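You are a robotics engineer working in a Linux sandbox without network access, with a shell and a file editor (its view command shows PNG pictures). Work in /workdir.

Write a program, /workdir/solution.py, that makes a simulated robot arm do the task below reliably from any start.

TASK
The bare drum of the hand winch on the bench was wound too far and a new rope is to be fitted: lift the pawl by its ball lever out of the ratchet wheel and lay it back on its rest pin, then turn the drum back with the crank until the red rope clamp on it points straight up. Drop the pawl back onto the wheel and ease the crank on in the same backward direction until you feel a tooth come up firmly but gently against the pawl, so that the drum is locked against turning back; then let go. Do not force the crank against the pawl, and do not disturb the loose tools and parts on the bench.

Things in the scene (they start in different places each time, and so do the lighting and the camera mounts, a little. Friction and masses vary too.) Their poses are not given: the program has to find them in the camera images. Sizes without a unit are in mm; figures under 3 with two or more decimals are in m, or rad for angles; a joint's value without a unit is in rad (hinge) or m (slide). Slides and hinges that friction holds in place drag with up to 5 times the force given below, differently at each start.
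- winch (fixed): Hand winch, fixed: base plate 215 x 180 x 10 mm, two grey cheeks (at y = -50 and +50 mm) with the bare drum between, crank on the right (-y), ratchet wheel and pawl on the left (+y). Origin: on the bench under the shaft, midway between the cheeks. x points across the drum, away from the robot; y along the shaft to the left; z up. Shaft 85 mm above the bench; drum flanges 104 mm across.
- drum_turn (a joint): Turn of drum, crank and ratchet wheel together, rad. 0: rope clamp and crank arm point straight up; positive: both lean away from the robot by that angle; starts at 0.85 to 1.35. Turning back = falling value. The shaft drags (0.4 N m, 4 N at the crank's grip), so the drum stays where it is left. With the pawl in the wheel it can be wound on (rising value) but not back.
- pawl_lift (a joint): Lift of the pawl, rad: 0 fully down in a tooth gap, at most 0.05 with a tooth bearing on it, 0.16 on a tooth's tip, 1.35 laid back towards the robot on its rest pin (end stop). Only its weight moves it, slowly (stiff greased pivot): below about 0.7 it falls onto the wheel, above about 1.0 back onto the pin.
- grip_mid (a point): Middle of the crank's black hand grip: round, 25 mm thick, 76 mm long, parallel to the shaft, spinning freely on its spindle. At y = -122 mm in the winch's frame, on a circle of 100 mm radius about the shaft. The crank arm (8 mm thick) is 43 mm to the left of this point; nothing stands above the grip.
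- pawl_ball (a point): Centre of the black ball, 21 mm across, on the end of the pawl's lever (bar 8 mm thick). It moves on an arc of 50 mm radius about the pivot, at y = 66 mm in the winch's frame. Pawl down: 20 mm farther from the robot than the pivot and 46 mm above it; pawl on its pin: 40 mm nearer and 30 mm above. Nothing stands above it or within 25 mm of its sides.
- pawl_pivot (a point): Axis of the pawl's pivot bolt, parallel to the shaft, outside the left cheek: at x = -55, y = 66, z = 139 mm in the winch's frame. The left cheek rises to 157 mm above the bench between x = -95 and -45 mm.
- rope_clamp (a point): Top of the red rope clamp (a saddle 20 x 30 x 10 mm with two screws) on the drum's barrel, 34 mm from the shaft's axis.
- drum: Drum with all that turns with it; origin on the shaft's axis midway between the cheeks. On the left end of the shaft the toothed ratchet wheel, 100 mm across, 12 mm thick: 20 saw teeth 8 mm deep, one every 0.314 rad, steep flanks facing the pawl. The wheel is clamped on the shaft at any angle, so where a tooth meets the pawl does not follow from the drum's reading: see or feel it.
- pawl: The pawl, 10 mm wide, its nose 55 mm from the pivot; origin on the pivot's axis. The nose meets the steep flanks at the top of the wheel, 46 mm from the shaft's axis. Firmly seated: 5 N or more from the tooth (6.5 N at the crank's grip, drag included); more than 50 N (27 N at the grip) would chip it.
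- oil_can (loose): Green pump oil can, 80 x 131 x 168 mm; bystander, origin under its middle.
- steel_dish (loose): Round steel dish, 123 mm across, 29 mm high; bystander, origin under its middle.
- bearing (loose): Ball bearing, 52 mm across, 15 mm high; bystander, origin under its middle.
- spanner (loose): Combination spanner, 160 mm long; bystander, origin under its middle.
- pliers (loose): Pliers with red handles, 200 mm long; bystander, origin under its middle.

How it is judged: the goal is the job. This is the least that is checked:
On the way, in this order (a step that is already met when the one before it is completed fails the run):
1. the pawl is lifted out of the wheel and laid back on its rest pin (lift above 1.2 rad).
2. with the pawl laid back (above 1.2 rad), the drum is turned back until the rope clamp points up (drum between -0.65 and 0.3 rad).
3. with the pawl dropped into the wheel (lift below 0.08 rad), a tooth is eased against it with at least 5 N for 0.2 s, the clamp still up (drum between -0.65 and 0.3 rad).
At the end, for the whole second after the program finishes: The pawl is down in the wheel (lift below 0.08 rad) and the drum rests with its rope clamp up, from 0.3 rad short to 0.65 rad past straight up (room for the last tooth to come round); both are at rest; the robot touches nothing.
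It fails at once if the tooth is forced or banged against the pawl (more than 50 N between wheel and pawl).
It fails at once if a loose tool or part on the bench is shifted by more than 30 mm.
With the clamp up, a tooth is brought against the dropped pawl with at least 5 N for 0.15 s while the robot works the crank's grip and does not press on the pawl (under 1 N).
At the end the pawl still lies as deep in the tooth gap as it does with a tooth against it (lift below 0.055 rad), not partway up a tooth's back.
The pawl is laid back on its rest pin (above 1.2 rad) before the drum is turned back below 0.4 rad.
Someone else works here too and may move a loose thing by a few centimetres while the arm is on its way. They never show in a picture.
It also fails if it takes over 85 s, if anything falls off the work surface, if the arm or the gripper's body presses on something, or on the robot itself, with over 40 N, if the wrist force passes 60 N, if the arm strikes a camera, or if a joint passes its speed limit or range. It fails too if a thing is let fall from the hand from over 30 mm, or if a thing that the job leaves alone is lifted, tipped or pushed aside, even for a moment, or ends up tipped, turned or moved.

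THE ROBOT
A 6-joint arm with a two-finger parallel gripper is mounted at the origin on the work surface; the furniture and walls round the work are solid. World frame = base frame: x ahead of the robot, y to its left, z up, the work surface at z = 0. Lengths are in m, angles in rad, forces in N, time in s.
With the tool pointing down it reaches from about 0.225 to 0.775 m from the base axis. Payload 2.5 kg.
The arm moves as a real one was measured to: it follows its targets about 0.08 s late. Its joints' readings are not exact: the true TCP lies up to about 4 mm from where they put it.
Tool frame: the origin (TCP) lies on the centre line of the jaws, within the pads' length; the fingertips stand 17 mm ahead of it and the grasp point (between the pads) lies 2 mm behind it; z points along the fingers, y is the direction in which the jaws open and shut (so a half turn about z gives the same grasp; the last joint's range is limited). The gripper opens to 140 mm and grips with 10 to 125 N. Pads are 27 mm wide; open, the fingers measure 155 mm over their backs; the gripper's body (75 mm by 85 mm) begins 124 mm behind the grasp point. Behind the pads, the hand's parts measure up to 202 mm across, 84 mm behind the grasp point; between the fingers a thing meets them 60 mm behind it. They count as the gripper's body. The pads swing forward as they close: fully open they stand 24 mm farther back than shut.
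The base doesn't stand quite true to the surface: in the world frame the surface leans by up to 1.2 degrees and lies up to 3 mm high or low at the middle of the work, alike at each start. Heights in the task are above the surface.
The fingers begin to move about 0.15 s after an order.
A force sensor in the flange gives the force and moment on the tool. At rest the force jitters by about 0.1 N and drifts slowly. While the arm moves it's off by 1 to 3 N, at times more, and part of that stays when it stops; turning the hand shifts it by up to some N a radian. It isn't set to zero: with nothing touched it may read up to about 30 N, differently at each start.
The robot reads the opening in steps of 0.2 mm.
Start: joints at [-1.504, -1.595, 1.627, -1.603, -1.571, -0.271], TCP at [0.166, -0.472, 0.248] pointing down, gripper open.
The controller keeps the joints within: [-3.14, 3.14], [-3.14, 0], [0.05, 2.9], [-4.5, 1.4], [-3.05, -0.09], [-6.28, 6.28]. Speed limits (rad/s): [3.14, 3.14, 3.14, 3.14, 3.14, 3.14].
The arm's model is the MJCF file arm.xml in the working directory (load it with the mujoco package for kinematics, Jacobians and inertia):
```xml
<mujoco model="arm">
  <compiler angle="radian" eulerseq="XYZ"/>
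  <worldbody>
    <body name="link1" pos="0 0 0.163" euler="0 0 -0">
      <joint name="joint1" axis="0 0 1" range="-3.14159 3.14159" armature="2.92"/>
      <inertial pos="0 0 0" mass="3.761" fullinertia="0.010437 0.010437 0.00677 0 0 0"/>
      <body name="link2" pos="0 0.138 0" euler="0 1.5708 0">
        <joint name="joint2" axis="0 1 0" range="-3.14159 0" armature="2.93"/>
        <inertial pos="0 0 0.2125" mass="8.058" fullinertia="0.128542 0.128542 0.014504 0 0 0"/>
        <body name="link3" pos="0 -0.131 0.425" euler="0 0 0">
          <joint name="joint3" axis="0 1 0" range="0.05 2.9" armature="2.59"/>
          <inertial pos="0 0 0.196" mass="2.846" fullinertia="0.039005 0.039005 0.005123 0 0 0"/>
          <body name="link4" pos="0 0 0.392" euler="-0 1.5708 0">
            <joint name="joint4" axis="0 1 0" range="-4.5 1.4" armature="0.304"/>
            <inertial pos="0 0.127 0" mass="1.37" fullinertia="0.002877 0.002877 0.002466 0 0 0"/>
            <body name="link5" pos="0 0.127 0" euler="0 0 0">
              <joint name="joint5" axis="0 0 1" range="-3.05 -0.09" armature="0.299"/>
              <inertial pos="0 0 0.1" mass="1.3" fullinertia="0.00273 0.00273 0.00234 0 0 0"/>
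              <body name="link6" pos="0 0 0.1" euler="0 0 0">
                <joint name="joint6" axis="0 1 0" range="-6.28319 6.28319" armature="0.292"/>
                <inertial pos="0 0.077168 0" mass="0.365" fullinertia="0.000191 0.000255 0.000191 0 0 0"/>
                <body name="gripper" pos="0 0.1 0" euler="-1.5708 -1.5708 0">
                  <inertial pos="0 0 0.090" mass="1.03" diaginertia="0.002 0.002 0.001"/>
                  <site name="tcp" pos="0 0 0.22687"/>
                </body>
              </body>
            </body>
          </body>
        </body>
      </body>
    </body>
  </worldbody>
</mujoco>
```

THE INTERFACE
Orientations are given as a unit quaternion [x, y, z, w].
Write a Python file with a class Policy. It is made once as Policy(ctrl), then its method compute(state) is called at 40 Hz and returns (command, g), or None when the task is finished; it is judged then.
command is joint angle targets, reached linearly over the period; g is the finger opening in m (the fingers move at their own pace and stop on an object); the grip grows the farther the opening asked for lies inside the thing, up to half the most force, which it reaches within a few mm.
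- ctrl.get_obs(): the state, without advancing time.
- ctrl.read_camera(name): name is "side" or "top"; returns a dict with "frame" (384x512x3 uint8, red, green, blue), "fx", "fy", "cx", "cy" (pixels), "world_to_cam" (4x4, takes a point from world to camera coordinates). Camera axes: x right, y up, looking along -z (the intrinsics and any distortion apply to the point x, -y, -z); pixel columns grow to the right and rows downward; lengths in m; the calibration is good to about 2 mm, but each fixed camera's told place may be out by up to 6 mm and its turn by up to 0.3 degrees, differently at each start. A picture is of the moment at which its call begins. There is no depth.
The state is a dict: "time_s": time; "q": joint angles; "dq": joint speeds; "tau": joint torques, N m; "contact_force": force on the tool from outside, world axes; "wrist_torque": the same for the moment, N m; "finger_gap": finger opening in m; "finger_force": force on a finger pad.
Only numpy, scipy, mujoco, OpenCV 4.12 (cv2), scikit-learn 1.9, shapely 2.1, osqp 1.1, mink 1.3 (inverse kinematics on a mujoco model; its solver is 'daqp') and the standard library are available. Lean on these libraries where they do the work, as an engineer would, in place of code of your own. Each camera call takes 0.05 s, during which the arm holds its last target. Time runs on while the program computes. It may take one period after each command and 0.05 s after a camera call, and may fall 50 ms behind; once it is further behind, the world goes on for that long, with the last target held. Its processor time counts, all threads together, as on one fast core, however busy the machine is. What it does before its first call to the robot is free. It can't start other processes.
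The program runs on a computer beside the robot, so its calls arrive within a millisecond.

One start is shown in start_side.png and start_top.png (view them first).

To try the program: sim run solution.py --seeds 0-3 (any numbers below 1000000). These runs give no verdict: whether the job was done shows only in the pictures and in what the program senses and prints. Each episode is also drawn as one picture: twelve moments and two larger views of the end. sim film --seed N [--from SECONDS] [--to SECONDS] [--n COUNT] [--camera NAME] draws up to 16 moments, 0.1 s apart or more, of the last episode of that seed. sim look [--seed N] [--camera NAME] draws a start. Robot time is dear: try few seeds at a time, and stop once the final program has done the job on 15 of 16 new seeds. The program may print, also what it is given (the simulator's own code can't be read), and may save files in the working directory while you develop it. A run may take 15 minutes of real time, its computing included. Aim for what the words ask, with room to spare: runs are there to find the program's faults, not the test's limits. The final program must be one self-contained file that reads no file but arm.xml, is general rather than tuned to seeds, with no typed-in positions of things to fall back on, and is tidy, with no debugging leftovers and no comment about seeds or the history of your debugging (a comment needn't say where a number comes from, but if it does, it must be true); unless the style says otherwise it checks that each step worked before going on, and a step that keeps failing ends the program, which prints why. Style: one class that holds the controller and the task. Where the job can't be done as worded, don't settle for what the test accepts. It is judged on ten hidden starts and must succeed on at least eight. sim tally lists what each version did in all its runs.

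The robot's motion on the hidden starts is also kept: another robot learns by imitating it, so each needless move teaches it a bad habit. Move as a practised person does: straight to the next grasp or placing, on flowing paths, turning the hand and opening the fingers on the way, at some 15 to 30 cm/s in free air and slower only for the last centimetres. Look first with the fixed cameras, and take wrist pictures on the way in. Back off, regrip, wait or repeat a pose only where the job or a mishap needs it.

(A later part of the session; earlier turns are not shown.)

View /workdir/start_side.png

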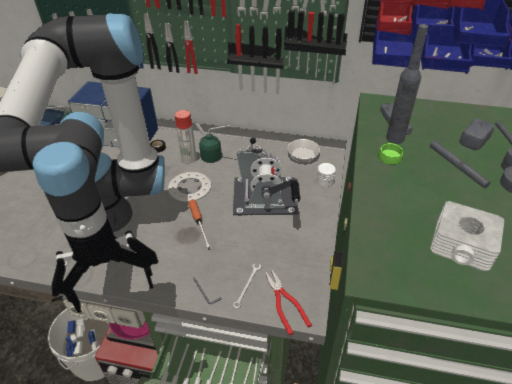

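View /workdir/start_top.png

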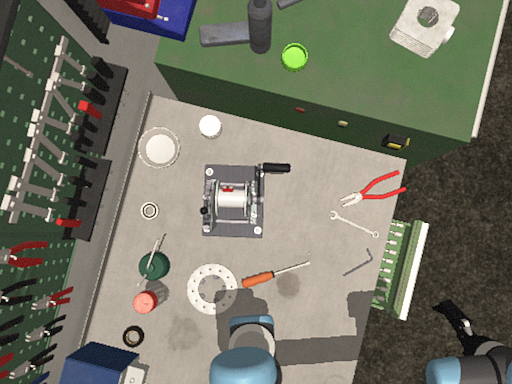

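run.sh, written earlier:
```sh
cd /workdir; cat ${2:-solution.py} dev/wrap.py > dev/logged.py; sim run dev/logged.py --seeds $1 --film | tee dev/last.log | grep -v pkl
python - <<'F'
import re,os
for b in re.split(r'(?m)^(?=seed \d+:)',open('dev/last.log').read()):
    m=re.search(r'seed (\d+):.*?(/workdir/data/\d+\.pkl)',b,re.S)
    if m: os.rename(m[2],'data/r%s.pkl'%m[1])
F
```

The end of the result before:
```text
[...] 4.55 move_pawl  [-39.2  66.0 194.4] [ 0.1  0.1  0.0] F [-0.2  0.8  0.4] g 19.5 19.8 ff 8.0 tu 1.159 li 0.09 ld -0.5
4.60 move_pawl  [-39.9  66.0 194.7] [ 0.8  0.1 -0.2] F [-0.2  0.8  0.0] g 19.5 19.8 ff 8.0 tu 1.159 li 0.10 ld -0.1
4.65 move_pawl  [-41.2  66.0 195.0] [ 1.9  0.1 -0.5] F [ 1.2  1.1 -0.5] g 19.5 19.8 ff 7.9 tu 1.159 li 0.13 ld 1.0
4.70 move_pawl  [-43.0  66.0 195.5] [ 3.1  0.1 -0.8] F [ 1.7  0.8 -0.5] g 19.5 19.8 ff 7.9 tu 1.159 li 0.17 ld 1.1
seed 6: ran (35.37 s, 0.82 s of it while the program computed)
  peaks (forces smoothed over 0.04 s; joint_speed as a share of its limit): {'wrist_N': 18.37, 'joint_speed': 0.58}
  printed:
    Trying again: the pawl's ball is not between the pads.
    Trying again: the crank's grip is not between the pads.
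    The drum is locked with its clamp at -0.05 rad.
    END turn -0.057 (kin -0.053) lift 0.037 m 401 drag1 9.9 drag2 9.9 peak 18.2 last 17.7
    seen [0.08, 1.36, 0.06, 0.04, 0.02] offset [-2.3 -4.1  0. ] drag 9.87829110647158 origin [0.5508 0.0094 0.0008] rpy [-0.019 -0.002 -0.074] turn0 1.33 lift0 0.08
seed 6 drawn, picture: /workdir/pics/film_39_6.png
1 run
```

```bash
cd /workdir; bash dev/run.sh 100-107 | grep -v drawn | cut -c1-190
```

```text
seed 100: ran (20.72 s, 0.3 s of it while the program computed)
  peaks (forces smoothed over 0.04 s; joint_speed as a share of its limit): {'wrist_N': 13.9, 'joint_speed': 0.56}
  printed:
    The drum is locked with its clamp at -0.05 rad.
    END turn -0.009 (kin -0.046) lift 0.002 m 404 drag1 4.4 drag2 4.4 peak 12.5 last 12.3
    seen [1.32, 0.02, 0.0] offset [2.8 5.9 0. ] drag 4.441157365149412 origin [ 5.648e-01  3.710e-02 -2.000e-04] rpy [-0.018 -0.004 -0.271] turn0 1.33 lift0 0.05
seed 101: ran (20.92 s, 0.3 s of it while the program computed)
  peaks (forces smoothed over 0.04 s; joint_speed as a share of its limit): {'wrist_N': 14.88, 'joint_speed': 0.59}
  printed:
    The drum is locked with its clamp at -0.13 rad.
    END turn -0.126 (kin -0.132) lift 0.013 m 396 drag1 6.0 drag2 6.2 peak 14.6 last 14.1
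    seen [1.36, 0.08, 0.0] offset [-0.7 -1.2  0. ] drag 6.168443800977045 origin [ 0.5764  0.0091 -0.0007] rpy [-0.023 -0.002  0.056] turn0 0.99 lift0 0.11
seed 102: ran (20.32 s, 0.32 s of it while the program computed)
  peaks (forces smoothed over 0.04 s; joint_speed as a share of its limit): {'wrist_N': 18.58, 'joint_speed': 0.58}
  printed:
    The drum is locked with its clamp at -0.04 rad.
    END turn -0.033 (kin -0.036) lift 0.048 m 373 drag1 10.2 drag2 10.2 peak 18.4 last 18.1
    seen [1.4, 0.06, 0.04] offset [-3.3  0.4  0. ] drag 10.226222585925505 origin [ 0.5794  0.0394 -0.0008] rpy [-0.017  0.004 -0.026] turn0 1.00 lift0 0.08
seed 103: ran (20.65 s, 0.3 s of it while the program computed)
  peaks (forces smoothed over 0.04 s; joint_speed as a share of its limit): {'wrist_N': 15.6, 'joint_speed': 0.58}
  printed:
    The drum is locked with its clamp at -0.09 rad.
    END turn -0.063 (kin -0.086) lift 0.023 m 370 drag1 7.6 drag2 7.6 peak 16.1 last 15.5
    seen [1.38, 0.08, 0.04] offset [  3.8 -10.    0. ] drag 7.586133987477556 origin [0.5215 0.0966 0.001 ] rpy [-0.011  0.005  0.156] turn0 0.96 lift0 0.07
seed 104: ran (20.9 s, 0.3 s of it while the program computed)
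  peaks (forces smoothed over 0.04 s; joint_speed as a share of its limit): {'wrist_N': 17.92, 'joint_speed': 0.57}
  printed:
    The drum is locked with its clamp at -0.09 rad.
    END turn -0.079 (kin -0.090) lift 0.019 m 392 drag1 9.7 drag2 9.8 peak 18.0 last 17.6
    seen [1.36, 0.06, 0.02] offset [ 5.9 -2.3  0. ] drag 9.781950906050692 origin [ 0.5632  0.0587 -0.0009] rpy [-0.018 -0.001 -0.223] turn0 1.03 lift0 0.10
seed 105: ran (22.13 s, 0.31 s of it while the program computed)
  peaks (forces smoothed over 0.04 s; joint_speed as a share of its limit): {'wrist_N': 14.84, 'joint_speed': 0.57}
  printed:
    The drum is locked with its clamp at -0.23 rad.
    END turn -0.203 (kin -0.234) lift 0.006 m 370 drag1 6.8 drag2 6.3 peak 15.0 last 14.1
    seen [1.38, 0.16, 0.04] offset [-3.  -2.3  0. ] drag 6.287489640033274 origin [5.587e-01 1.003e-01 2.000e-04] rpy [-0.012 -0.     0.   ] turn0 1.03 lift0 0.13
seed 106: ran (22.25 s, 0.33 s of it while the program computed)
  peaks (forces smoothed over 0.04 s; joint_speed as a share of its limit): {'wrist_N': 18.39, 'joint_speed': 0.58}
  printed:
    The drum is locked with its clamp at -0.24 rad.
    END turn -0.218 (kin -0.241) lift 0.007 m 404 drag1 10.5 drag2 9.8 peak 18.1 last 17.8
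    seen [1.34, 0.14, 0.0] offset [1.9 0.  0. ] drag 9.827457905326858 origin [ 0.5766  0.0101 -0.0011] rpy [-0.019 -0.002 -0.06 ] turn0 1.17 lift0 0.09
seed 107: ran (21.71 s, 0.31 s of it while the program computed)
  peaks (forces smoothed over 0.04 s; joint_speed as a share of its limit): {'wrist_N': 18.17, 'joint_speed': 0.6}
  printed:
    The drum is locked with its clamp at -0.19 rad.
    END turn -0.175 (kin -0.192) lift -0.006 m 400 drag1 10.1 drag2 10.1 peak 18.5 last 18.1
    seen [1.34, 0.1, 0.0] offset [ 2.3 -0.   0. ] drag 10.082959262821305 origin [ 0.5537  0.0244 -0.0006] rpy [-0.022  0.001  0.142] turn0 1.09 lift0 0.01
8 run
```

```bash
cd /workdir; bash dev/run.sh 108-115 | grep -v -e drawn -e printed | cut -c1-150
cat > dev/final.py <<'E'
import pickle,numpy as np,cv2,solution as S
from scipy.optimize import minimize
ims=[];chg=[]
for i in range(100,116):
    d=pickle.load(open(f'data/r{i}.pkl','rb'));T=[dict(v,grey=v['frame'].mean(2)) for v in d['views'] if v['name']=='top']
    W=lambda p:d['origin']+d['axes']@p
    def ballx(v,l):
        c=S.project(v,W(S.ball_at(l)));a=np.linspace(0,6.283,32,endpoint=False);r=np.c_[np.cos(a),np.sin(a)]
        g=cv2.GaussianBlur(v['grey'],(0,0),1.8);u,w=c.astype(int);k=np.unravel_index(g[w-5:w+7,u-5:u+7].argmin(),(12,12));c=np.array([u-5+k[1],w-5+k[0]],float)
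        v=dict(v,grey=np.minimum(v['grey'],g[int(c[1]),int(c[0])]+30))
        f=lambda p:sum((S.brightness(v,c+p+q*r)).mean() for q in(2.4,2.9,3.4,3.9))
        c=c+minimize(f,[0,0],method='Nelder-Mead',options=dict(initial_simplex=[[0,0],[.5,0],[0,.5]])).x
        return (d['axes'].T@(S.back_project(v,c,W(S.ball_at(l))[2])-d['origin']))[0]-S.ball_at(l)[0]
    L=d['log'];tr=max(np.linalg.norm(l['F']) for k,l in enumerate(L) if 'travel' in l['ph'])
    print(i,'end lift vs pin %.3f'%(-(ballx(T[-1],0)-ballx(T[1],1.35))/.046),'max force in travel %.1f, on ball %.1f'%(tr,max(np.linalg.norm(l['F']) for l in L if 'move_pawl' in l['ph'] and 'travel' not in l['ph'])))
    a,b=T[0]['grey'],T[-1]['grey'];ims.append(cv2.resize(np.dstack([b,b,a]).astype(np.uint8)[90:330,110:430],None,fx=1.5,fy=1.5,interpolation=cv2.INTER_CUBIC))
cv2.imwrite('dev/end.png',np.vstack([np.hstack(ims[k*4:k*4+4]) for k in range(4)]))
E
python -m dev.final
```

View /workdir/dev/end.png

```text
seed 108: ran (21.61 s, 0.31 s of it while the program computed)
  peaks (forces smoothed over 0.04 s; joint_speed as a share of its limit): {'wrist_N': 18.43, 'joint_speed': 0.57}
    The drum is locked with its clamp at -0.20 rad.
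    END turn -0.199 (kin -0.198) lift -0.005 m 418 drag1 10.4 drag2 10.3 peak 18.7 last 18.3
    seen [1.34, 0.1, 0.0] offset [-4.5  0.   0. ] drag 10.331028538483285 origin [ 5.509e-01 -4.000e-04  1.600e-03] rpy [-0.018 -0.005 -0.089] turn0 1
seed 109: ran (22.32 s, 0.32 s of it while the program computed)
  peaks (forces smoothed over 0.04 s; joint_speed as a share of its limit): {'wrist_N': 18.69, 'joint_speed': 0.56}
    The drum is locked with its clamp at -0.23 rad.
    END turn -0.226 (kin -0.231) lift 0.025 m 400 drag1 10.9 drag2 10.5 peak 18.7 last 18.4
    seen [1.36, 0.14, 0.02] offset [1.5 0.5 0. ] drag 10.452627126164673 origin [5.47e-01 7.56e-02 1.00e-04] rpy [-0.018 -0.001 -0.101] turn0 1.14 lif
seed 110: ran (21.12 s, 0.32 s of it while the program computed)
  peaks (forces smoothed over 0.04 s; joint_speed as a share of its limit): {'wrist_N': 18.78, 'joint_speed': 0.58}
    The drum is locked with its clamp at -0.14 rad.
    END turn -0.118 (kin -0.143) lift -0.022 m 365 drag1 10.6 drag2 10.1 peak 18.4 last 18.1
    seen [1.36, 0.1, 0.02] offset [5.  1.1 0. ] drag 10.108372606864188 origin [ 5.705e-01  2.860e-02 -3.000e-04] rpy [-0.022  0.007  0.004] turn0 0.9
seed 111: ran (21.7 s, 0.3 s of it while the program computed)
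  peaks (forces smoothed over 0.04 s; joint_speed as a share of its limit): {'wrist_N': 17.8, 'joint_speed': 0.6}
    The drum is locked with its clamp at -0.19 rad.
    END turn -0.189 (kin -0.190) lift -0.010 m 417 drag1 9.7 drag2 9.8 peak 18.2 last 17.8
    seen [1.36, 0.1, 0.0] offset [-3.1  1.5  0. ] drag 9.822727075738706 origin [ 5.234e-01 -1.990e-02  3.000e-04] rpy [-0.021  0.001  0.094] turn0 1.
seed 112: ran (20.05 s, 0.3 s of it while the program computed)
  peaks (forces smoothed over 0.04 s; joint_speed as a share of its limit): {'wrist_N': 19.42, 'joint_speed': 0.55}
    The drum is locked with its clamp at -0.01 rad.
    END turn -0.007 (kin -0.012) lift 0.014 m 356 drag1 11.0 drag2 11.0 peak 19.4 last 18.8
    seen [1.38, 0.04, 0.04] offset [-1.2 -2.2  0. ] drag 11.022337578383478 origin [5.206e-01 7.910e-02 3.000e-04] rpy [-0.013 -0.003 -0.288] turn0 0.
seed 113: ran (21.26 s, 0.31 s of it while the program computed)
  peaks (forces smoothed over 0.04 s; joint_speed as a share of its limit): {'wrist_N': 18.59, 'joint_speed': 0.6}
    The drum is locked with its clamp at -0.17 rad.
    END turn -0.154 (kin -0.171) lift -0.005 m 436 drag1 10.5 drag2 10.2 peak 18.8 last 18.1
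    seen [1.34, 0.1, 0.0] offset [-1.1 -1.9  0. ] drag 10.24236745724994 origin [ 0.5166 -0.0179  0.0007] rpy [-0.016 -0.002  0.07 ] turn0 1.06 lift0 
seed 114: ran (20.43 s, 0.31 s of it while the program computed)
  peaks (forces smoothed over 0.04 s; joint_speed as a share of its limit): {'wrist_N': 18.98, 'joint_speed': 0.61}
    The drum is locked with its clamp at -0.06 rad.
    END turn -0.044 (kin -0.061) lift 0.013 m 420 drag1 10.2 drag2 10.2 peak 18.2 last 17.9
    seen [1.38, 0.04, 0.02] offset [ 4.4 -0.8  0. ] drag 10.162169679082801 origin [ 0.5565 -0.0207  0.0012] rpy [-0.014  0.005  0.123] turn0 1.14 lif
seed 115: ran (21.36 s, 0.36 s of it while the program computed)
  peaks (forces smoothed over 0.04 s; joint_speed as a share of its limit): {'wrist_N': 14.28, 'joint_speed': 0.6}
    The drum is locked with its clamp at -0.19 rad.
    END turn -0.191 (kin -0.192) lift 0.015 m 399 drag1 5.6 drag2 5.3 peak 13.5 last 13.2
    seen [1.36, 0.12, 0.02] offset [-1.5 -0.5  0. ] drag 5.286812635466683 origin [5.604e-01 4.260e-02 1.000e-04] rpy [-0.021  0.002  0.19 ] turn0 0.8
8 run
100 end lift vs pin 0.019 max force in travel 4.9, on ball 7.6
101 end lift vs pin 0.017 max force in travel 7.2, on ball 6.2
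102 end lift vs pin 0.004 max force in travel 8.8, on ball 5.4
103 end lift vs pin 0.025 max force in travel 8.0, on ball 5.8
104 end lift vs pin 0.004 max force in travel 9.5, on ball 7.2
105 end lift vs pin 0.023 max force in travel 7.2, on ball 7.5
106 end lift vs pin 0.009 max force in travel 8.5, on ball 4.6
107 end lift vs pin 0.015 max force in travel 9.9, on ball 3.4
108 end lift vs pin 0.002 max force in travel 10.1, on ball 3.9
109 end lift vs pin 0.012 max force in travel 10.4, on ball 5.0
110 end lift vs pin -0.005 max force in travel 10.3, on ball 4.7
111 end lift vs pin -0.007 max force in travel 9.1, on ball 5.8
112 end lift vs pin 0.014 max force in travel 10.3, on ball 6.8
113 end lift vs pin 0.004 max force in travel 9.4, on ball 7.3
114 end lift vs pin 0.009 max force in travel 9.1, on ball 5.6
115 end lift vs pin 0.010 max force in travel 7.4, on ball 5.1
```

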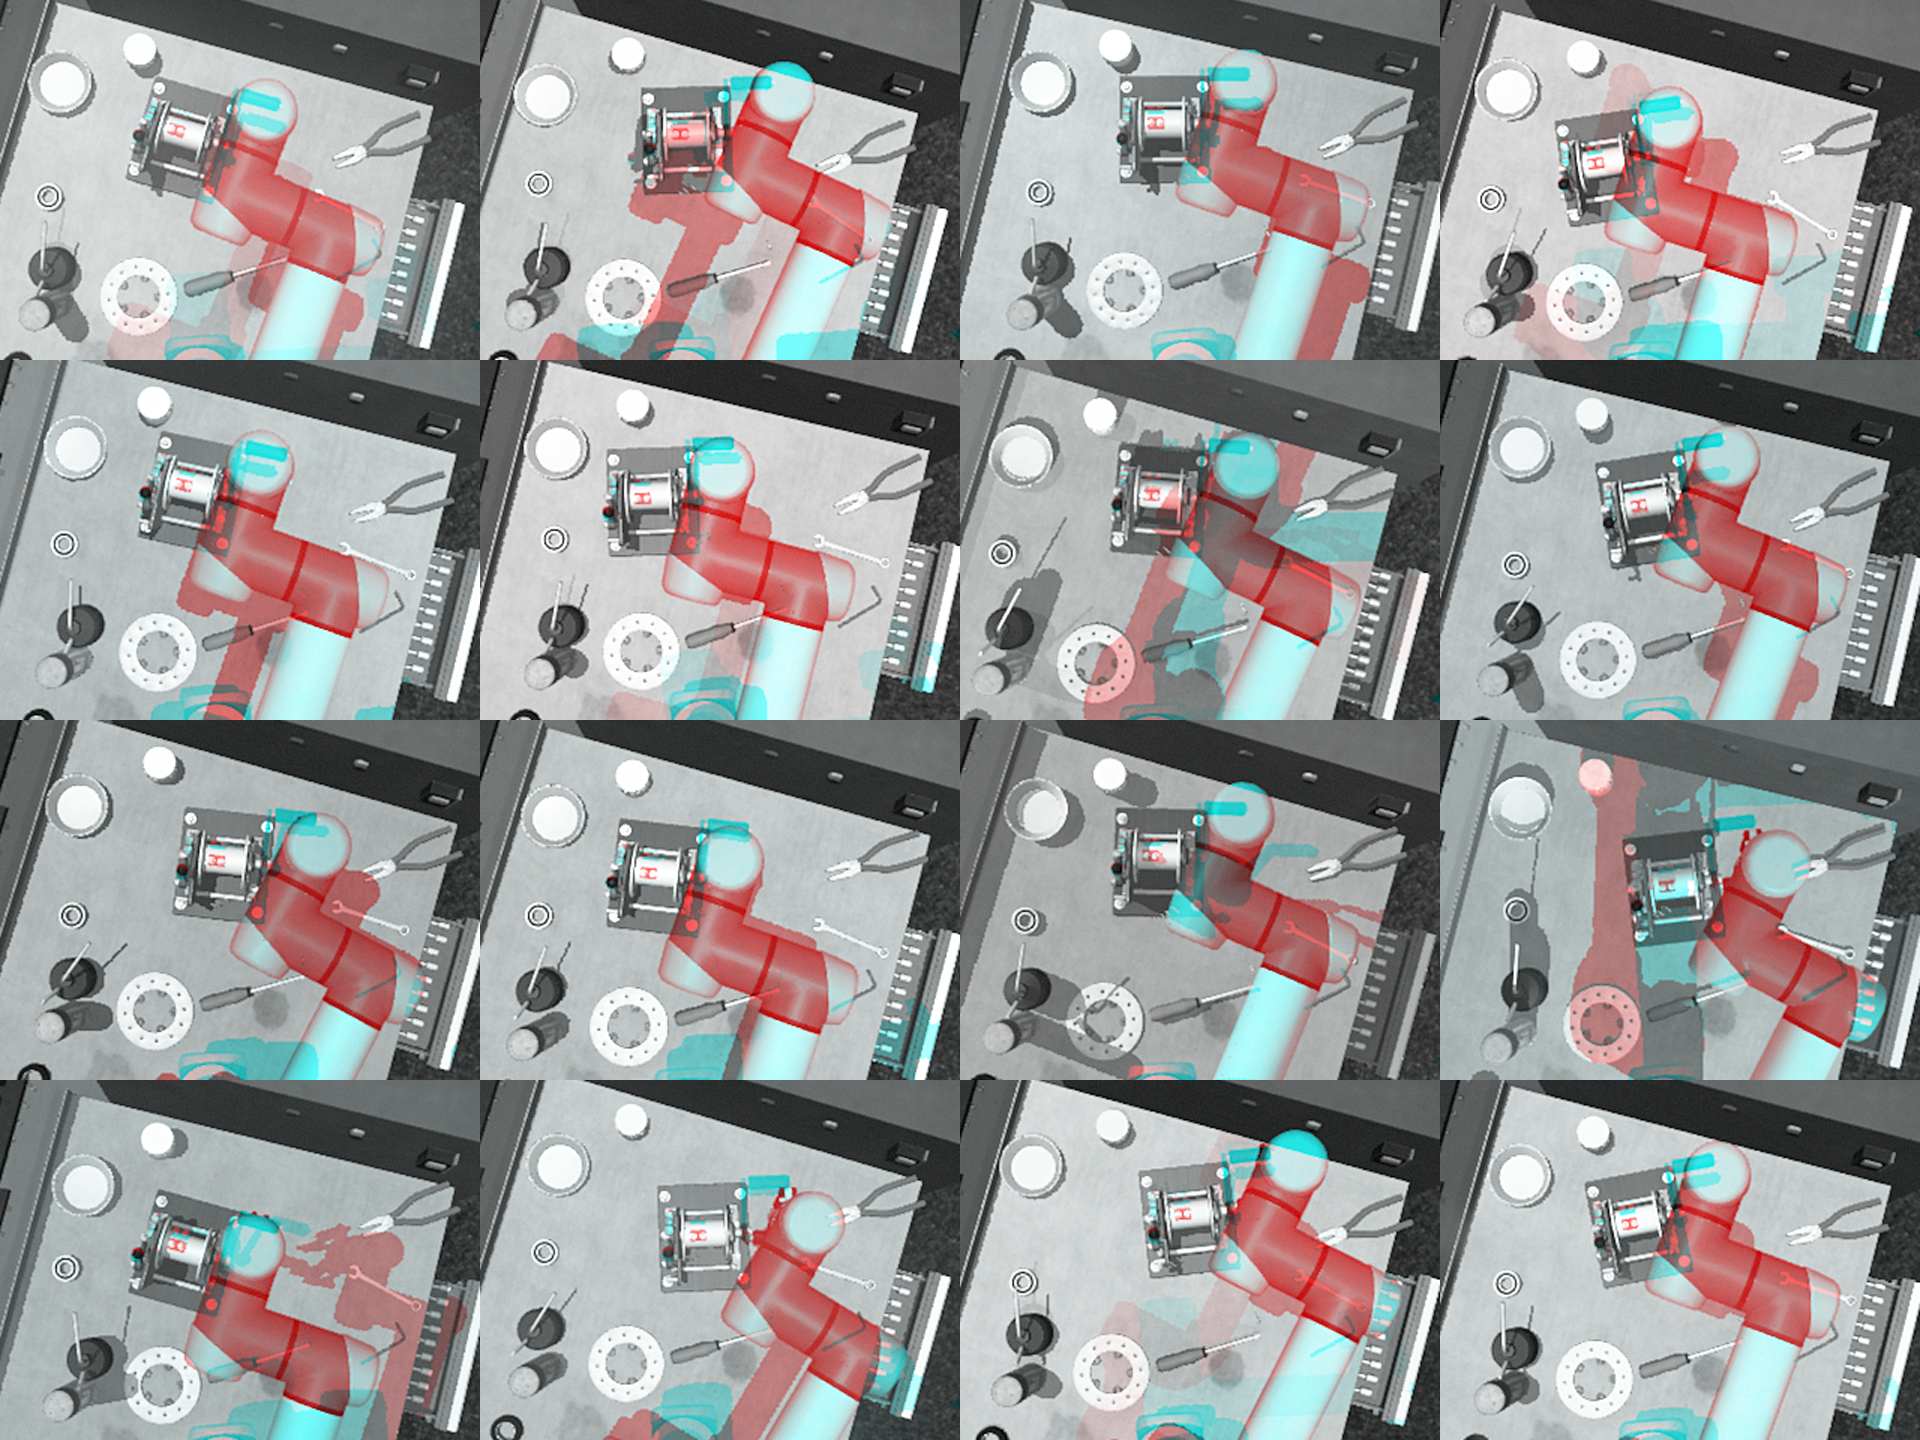

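```bash
cd /workdir; python - <<'E'
import pickle,numpy as np
out=[]
for i in range(100,116):
    L=pickle.load(open(f'data/r{i}.pkl','rb'))['log']
    out.append(round(float(max(np.linalg.norm(l['F']) for k,l in enumerate(L) if k>3 and 'travel' in l['ph'] and 'travel' in L[k-3]['ph'])),1))
print(out)
E
sim run solution.py --seeds 116; sim tally; sed -n 1,275p solution.py
```

```text
[4.6, 5.2, 3.0, 4.2, 4.3, 5.4, 4.7, 5.4, 4.2, 3.3, 6.2, 4.5, 3.4, 4.7, 4.7, 3.6]
seed 116: ran (22.67 s, 0.28 s of it while the program computed)
  peaks (forces smoothed over 0.04 s; joint_speed as a share of its limit): {'wrist_N': 12.89, 'joint_speed': 0.6}
  printed:
    The drum is locked with its clamp at -0.32 rad.
seed 116 drawn, picture: /workdir/pics/film_56_116.png
1 run
version 1, dev/probe.py: 2 runs, on seeds 0-1; peak wrist force 0 N, highest fall 0 mm, largest shift of a thing to be left alone 0 mm
version 2, dev/probe.py: 24 runs, on seeds 0-23; peak wrist force 0 N, highest fall 0 mm, largest shift of a thing to be left alone 0 mm
version 3, dev/logged.py: 1 runs, on seeds 0; peak wrist force 16 N, highest fall 0 mm, largest shift of a thing to be left alone 0 mm
version 4, dev/touch.py: 3 runs, on seeds 0-2; peak wrist force 22 N, highest fall 0 mm, largest shift of a thing to be left alone 0 mm
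version 5, dev/logged.py: 4 runs, on seeds 1-4; peak wrist force 0 N, highest fall 0 mm, largest shift of a thing to be left alone 0 mm
version 6, dev/logged.py: 4 runs, on seeds 1-4; peak wrist force 19 N, highest fall 0 mm, largest shift of a thing to be left alone 0 mm
version 7, dev/logged.py: 1 runs, on seeds 6; peak wrist force 18 N, highest fall 0 mm, largest shift of a thing to be left alone 0 mm
version 8, dev/logged.py: 16 runs, on seeds 100-115; peak wrist force 19 N, highest fall 0 mm, largest shift of a thing to be left alone 0 mm
version 9, solution.py as it stands: 1 runs, on seeds 116; peak wrist force 13 N, highest fall 0 mm, largest shift of a thing to be left alone 0 mm
"""Turn a hand winch back until its rope clamp is up, and lock it on its pawl.

The winch is found by fitting its outlines to both fixed cameras. What error is left
is taken out by touch as the jaws close. Units are m, rad, N and s.
"""
import cv2
import mink
import mujoco
import numpy as np
from scipy.interpolate import BSpline
from scipy.ndimage import map_coordinates, uniform_filter1d
from scipy.optimize import least_squares
from scipy.spatial.transform import Rotation, Slerp

DT = 0.025
X, Y, Z = np.eye(3)

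# The winch in its own frame, from its description.
SHAFT = np.array([0.0, 0.0, 0.085])
PIVOT = np.array([-0.055, 0.066, 0.139])
CRANK_RADIUS, GRIP_Y, GRIP_WIDTH, GRIP_LENGTH = 0.100, -0.122, 0.025, 0.076
LEVER_RADIUS, LEVER_LEAN, BALL_WIDTH = 0.050, 0.41, 0.021
LIFT_ON_TIP, LIFT_ON_PIN = 0.16, 1.35
TOOTH_PITCH = 0.314
PLATE_SIZE = np.array([0.215, 0.180, 0.010])

# Details of the winch measured in camera pictures.
PLATE_CENTRE = np.array([-0.003, 0.0, 0.005])
WASHER_OFFSET, WASHER_RADIUS = np.array([0.085, 0.076, 0.005]), 0.0115
HOLE_CIRCLE, HOLE_RADIUS, HOLE_PITCH = 0.038, 0.0065, np.pi / 3
FLANGE_FACES_Y = (0.038, -0.0425)
CLAMP_Y = 0.012

# Motion, touch and checks.
FREE_SPEED, ARRIVAL_SPEED, ACCELERATION = 0.28, 0.06, 0.8
HAND_TURN_SPEED, CLOSING_SPEED = 2.2, 0.04
ARCH_HEIGHT = 0.265         # TCP height at which the fingertips pass well above ball and crank
ARCH_SPAN = 0.3             # at most, so that the arch comes down steeply
FINGERTIP = 0.017
BALL_DEPTH = 0.009          # fingertips below the ball's centre, yet clear of the cheek
HAND_COMPLIANCE = 0.00016   # sideways give of arm and fingers, m/N
TOUCH_FORCE, BUMP_FORCE, PAWL_STOP_FORCE, CRANK_STOP_FORCE = 2.0, 15.0, 9.0, 32.0
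SEAT_GAIN = 0.0015          # grip speed per newton still missing, m/s/N
MIN_EDGE_MATCHES = 410
ATTEMPTS = 3


class StepFailed(Exception):
    """A step of the job did not work."""


def radial(angle):
    """Unit vector that leans away from the robot by `angle` from straight up."""
    return np.array([np.sin(angle), 0.0, np.cos(angle)])


def on_drum(turn, radius, y):
    return SHAFT + radius * radial(turn) + y * Y


def grip_at(turn):
    return on_drum(turn, CRANK_RADIUS, GRIP_Y)


def ball_at(lift):
    return PIVOT + LEVER_RADIUS * radial(LEVER_LEAN - lift)


def ease(u):
    u = np.clip(u, 0.0, 1.0)
    return u * u * (3 - 2 * u)


def sweep(start, end, duration):
    """One value per period, going smoothly from start to end."""
    return start + (end - start) * ease(np.linspace(0, 1, int(duration / DT) + 2)[1:])


def project(view, points):
    p = points @ view["world_to_cam"][:3, :3].T + view["world_to_cam"][:3, 3]
    return np.stack([view["cx"] - view["fx"] * p[..., 0] / p[..., 2],
                     view["cy"] + view["fy"] * p[..., 1] / p[..., 2]], axis=-1)


def back_project(view, pixel, height):
    ray = view["world_to_cam"][:3, :3].T @ [(pixel[0] - view["cx"]) / view["fx"],
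                                            (view["cy"] - pixel[1]) / view["fy"], -1.0]
    return view["eye"] + ray * (height - view["eye"][2]) / ray[2]


def brightness(view, pixels):
    return map_coordinates(view["grey"], [pixels[..., 1], pixels[..., 0]], order=1, mode="nearest")


class Policy:
    """The job is a generator that yields one command per period."""

    def __init__(self, ctrl):
        self.ctrl = ctrl
        model = mujoco.MjModel.from_xml_path("arm.xml")
        self.arm = mink.Configuration(model)
        self.tool_task = mink.FrameTask("tcp", "site", position_cost=1.0, orientation_cost=0.3)
        self.limits = [mink.ConfigurationLimit(model)]
        self.state = ctrl.get_obs()
        self.arm.update(self.state["q"])
        self.home = self.arm.get_transform_frame_to_world("tcp", "site").translation().copy()
        self.opening = self.state["finger_gap"]
        self.force_zero = np.array(self.state["contact_force"])
        self.origin = self.axes = None      # the winch's frame in the world
        self.camera_shift = {}              # how far off each camera sees the winch
        self.offset = np.zeros(3)           # where the winch is felt, less where it is seen
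        self.turn = self.lift = None        # angles of the drum and the pawl
        self.drag = None                    # the shaft's drag, as felt at the grip
        self.tcp = self.hand = None         # commanded pose of the hand in the winch's frame
        self.ball_yaw = None                # heading of the hand with its jaws along the shaft
        self.commands = self.job()

    def compute(self, state):
        self.state = state
        return next(self.commands, None)

    # ---- The job ----

    def job(self):
        try:
            self.locate_winch(turns=(0.92, 1.1, 1.28), lift=LIFT_ON_TIP / 2)
            yield from self.attempt(self.unwind)
            yield from self.attempt(self.lock)
            yield from self.withdraw()
            self.check_pawl("down in a tooth gap", highest=0.11)
        except StepFailed as reason:
            print(f"Stopped: {reason}.")
        else:
            print(f"The drum is locked with its clamp at {self.turn:+.2f} rad.")

    def attempt(self, stage):
        """Do a stage; after a mishap stand clear, look afresh and try again."""
        for tries_left in reversed(range(ATTEMPTS)):
            try:
                return (yield from stage())
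            except StepFailed as reason:
                yield from self.withdraw()
                if not tries_left:
                    raise
                print(f"Trying again: {reason}.")
            yield from self.travel([self.axes.T @ (self.home - self.origin)], self.hand, self.opening)
            self.locate_winch(self.turn + np.array([-0.15, 0.0, 0.15]), self.see_lift())

    def unwind(self):
        """Lay the pawl on its pin and turn the clamp up."""
        if self.lift < 1.1:
            yield from self.move_pawl(LIFT_ON_PIN, clearance=0.015)
        yield from self.take_grip(clearance=0.014)
        self.check_pawl("on its rest pin", lowest=1.1)
        yield from self.turn_clamp_up()
        yield from self.release()

    def lock(self):
        """Drop the pawl and bring a tooth up against it."""
        if self.lift > 0.4:
            yield from self.move_pawl(LIFT_ON_TIP + 0.02, clearance=0.008)
        yield from self.take_grip(clearance=0.008)
        self.check_pawl("on the wheel", highest=0.3)
        yield from self.seat_tooth()

    def move_pawl(self, end, clearance):
        """Pinch the ball lightly, so that it swivels between the pads, and lead it round."""
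        point = ball_at(self.lift) + (FINGERTIP - BALL_DEPTH) * Z
        yield from self.reach(point, self.ball_yaw, BALL_WIDTH + 2 * clearance)
        yield from self.close_on("pawl's ball", Y, BALL_WIDTH, squeeze=0.0015)
        for lift in sweep(self.lift, end, 1.1):
            self.check_holding("pawl's ball", BALL_WIDTH)
            onward = np.sign(end - self.lift) * radial(LEVER_LEAN - lift - np.pi / 2)
            if -self.force() @ onward > PAWL_STOP_FORCE:
                break
            self.tcp += ball_at(lift) - ball_at(self.lift)
            self.lift = lift
            self.give_way(radial(LEVER_LEAN - lift), Y)
            yield self.command()
        if abs(self.lift - end) > 0.2:
            raise StepFailed("the pawl is stuck")
        yield from self.release()

    def take_grip(self, clearance):
        yield from self.reach(grip_at(self.turn), self.ball_yaw - np.pi / 2, GRIP_WIDTH + 2 * clearance)
        yield from self.close_on("crank's grip", X, GRIP_WIDTH, squeeze=0.004)

    def turn_clamp_up(self):
        """Crank back to upright, feeling the shaft's drag on the slow last stretch."""
        loads = []
        for turn in sweep(self.turn, 0.0, 0.5 + abs(self.turn)):
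            yield self.crank_to(turn)
            loads.append(self.crank_load())
        self.drag = np.median(loads[-12:])
        self.offset[0] = self.tcp[0] - grip_at(self.turn)[0]
        self.allow_for_bending()

    def seat_tooth(self):
        """Ease on, slowing as the load rises, until the crank stalls a few newtons above its drag."""
        start, firm_time, history = self.turn, 0.0, []
        while firm_time < 0.45:
            moved, load = (start - self.turn) * CRANK_RADIUS, self.crank_load()
            if moved > 1.4 * TOOTH_PITCH * CRANK_RADIUS:
                raise StepFailed("no tooth came up against the pawl")
            # The first and the latest millimetres may be the hand bending, not the shaft sliding.
            history.append((moved, load))
            sliding = [force for place, force in history if 0.006 < place < moved - 0.003]
            if len(sliding) >= 8:
                self.drag = np.median(sliding[-20:])
            # On a stiff shaft add less, to keep the whole load below what could chip a tooth.
            missing = self.drag + np.clip(21.0 - self.drag, 4.5, 8.0) - load
            firm_time = firm_time + DT if missing < 1.2 else 0.0
            yield self.crank_to(self.turn - SEAT_GAIN * min(missing, 8.0) * DT / CRANK_RADIUS)
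        self.allow_for_bending()

    # ---- Handling ----

    def reach(self, point, yaw, opening):
        """Arch over the winch and come down on a point from above."""
        goal = point + self.offset
        span = (goal - self.tcp)[:2]
        span *= min(1.0, ARCH_SPAN / np.linalg.norm(span))
        above = [np.append(place, ARCH_HEIGHT) for place in (goal[:2] - span, goal[:2])]
        yield from self.travel([*above, goal], Rotation.from_euler("yz", [np.pi, yaw]), opening)

    def close_on(self, name, jaw_axis, width, squeeze):
        """Close the jaws; the gap at the first touch tells how far off centre the hand is."""
        start, shift = self.tcp.copy(), None
        closing_time = (self.opening - width + squeeze) / CLOSING_SPEED
        for time in np.arange(0.0, closing_time + 0.24, DT):
            self.opening = max(self.opening - CLOSING_SPEED * DT, width - squeeze)
            push = self.force() @ jaw_axis
            if time < 0.24:
                self.tare(0.4)
            elif shift is None and abs(push) > TOUCH_FORCE:
                slack = max(self.state["finger_gap"] - width, 0.0)
                shift = np.sign(push) * slack / 2 + push * HAND_COMPLIANCE
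            if shift is not None:
                step = np.clip(shift, -CLOSING_SPEED * DT, CLOSING_SPEED * DT)
                shift -= step
                self.tcp += step * jaw_axis
            yield self.command()
        self.check_holding(name, width)
        self.offset += self.tcp - start

    def check_holding(self, name, width):
        if self.state["finger_force"] < TOUCH_FORCE or abs(self.state["finger_gap"] - width) > 0.006:
            raise StepFailed(f"the {name} is not between the pads")

    def release(self):
        gap = self.state["finger_gap"]
        self.opening = min(gap + 0.02, 0.14)
        for _ in range(20):
            yield self.command()
            if self.state["finger_gap"] > gap + 0.002:
                break

    def withdraw(self):
        yield from self.release()
        above = np.append(self.tcp[:2], max(ARCH_HEIGHT - 0.01, self.tcp[2] + 0.01))
        yield from self.travel([above], self.hand, self.opening, careful=False)

    def crank_to(self, turn):
        self.check_holding("crank's grip", GRIP_WIDTH)
        if abs(self.crank_load()) > CRANK_STOP_FORCE:
            raise StepFailed("the drum is blocked")
        self.tcp += grip_at(turn) - grip_at(self.turn)
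        self.turn = turn
        self.give_way(radial(turn), Y)
        return self.command()

    def crank_load(self):
        """Force with which the grip resists being turned back."""
        return self.force() @ radial(self.turn + np.pi / 2)
```

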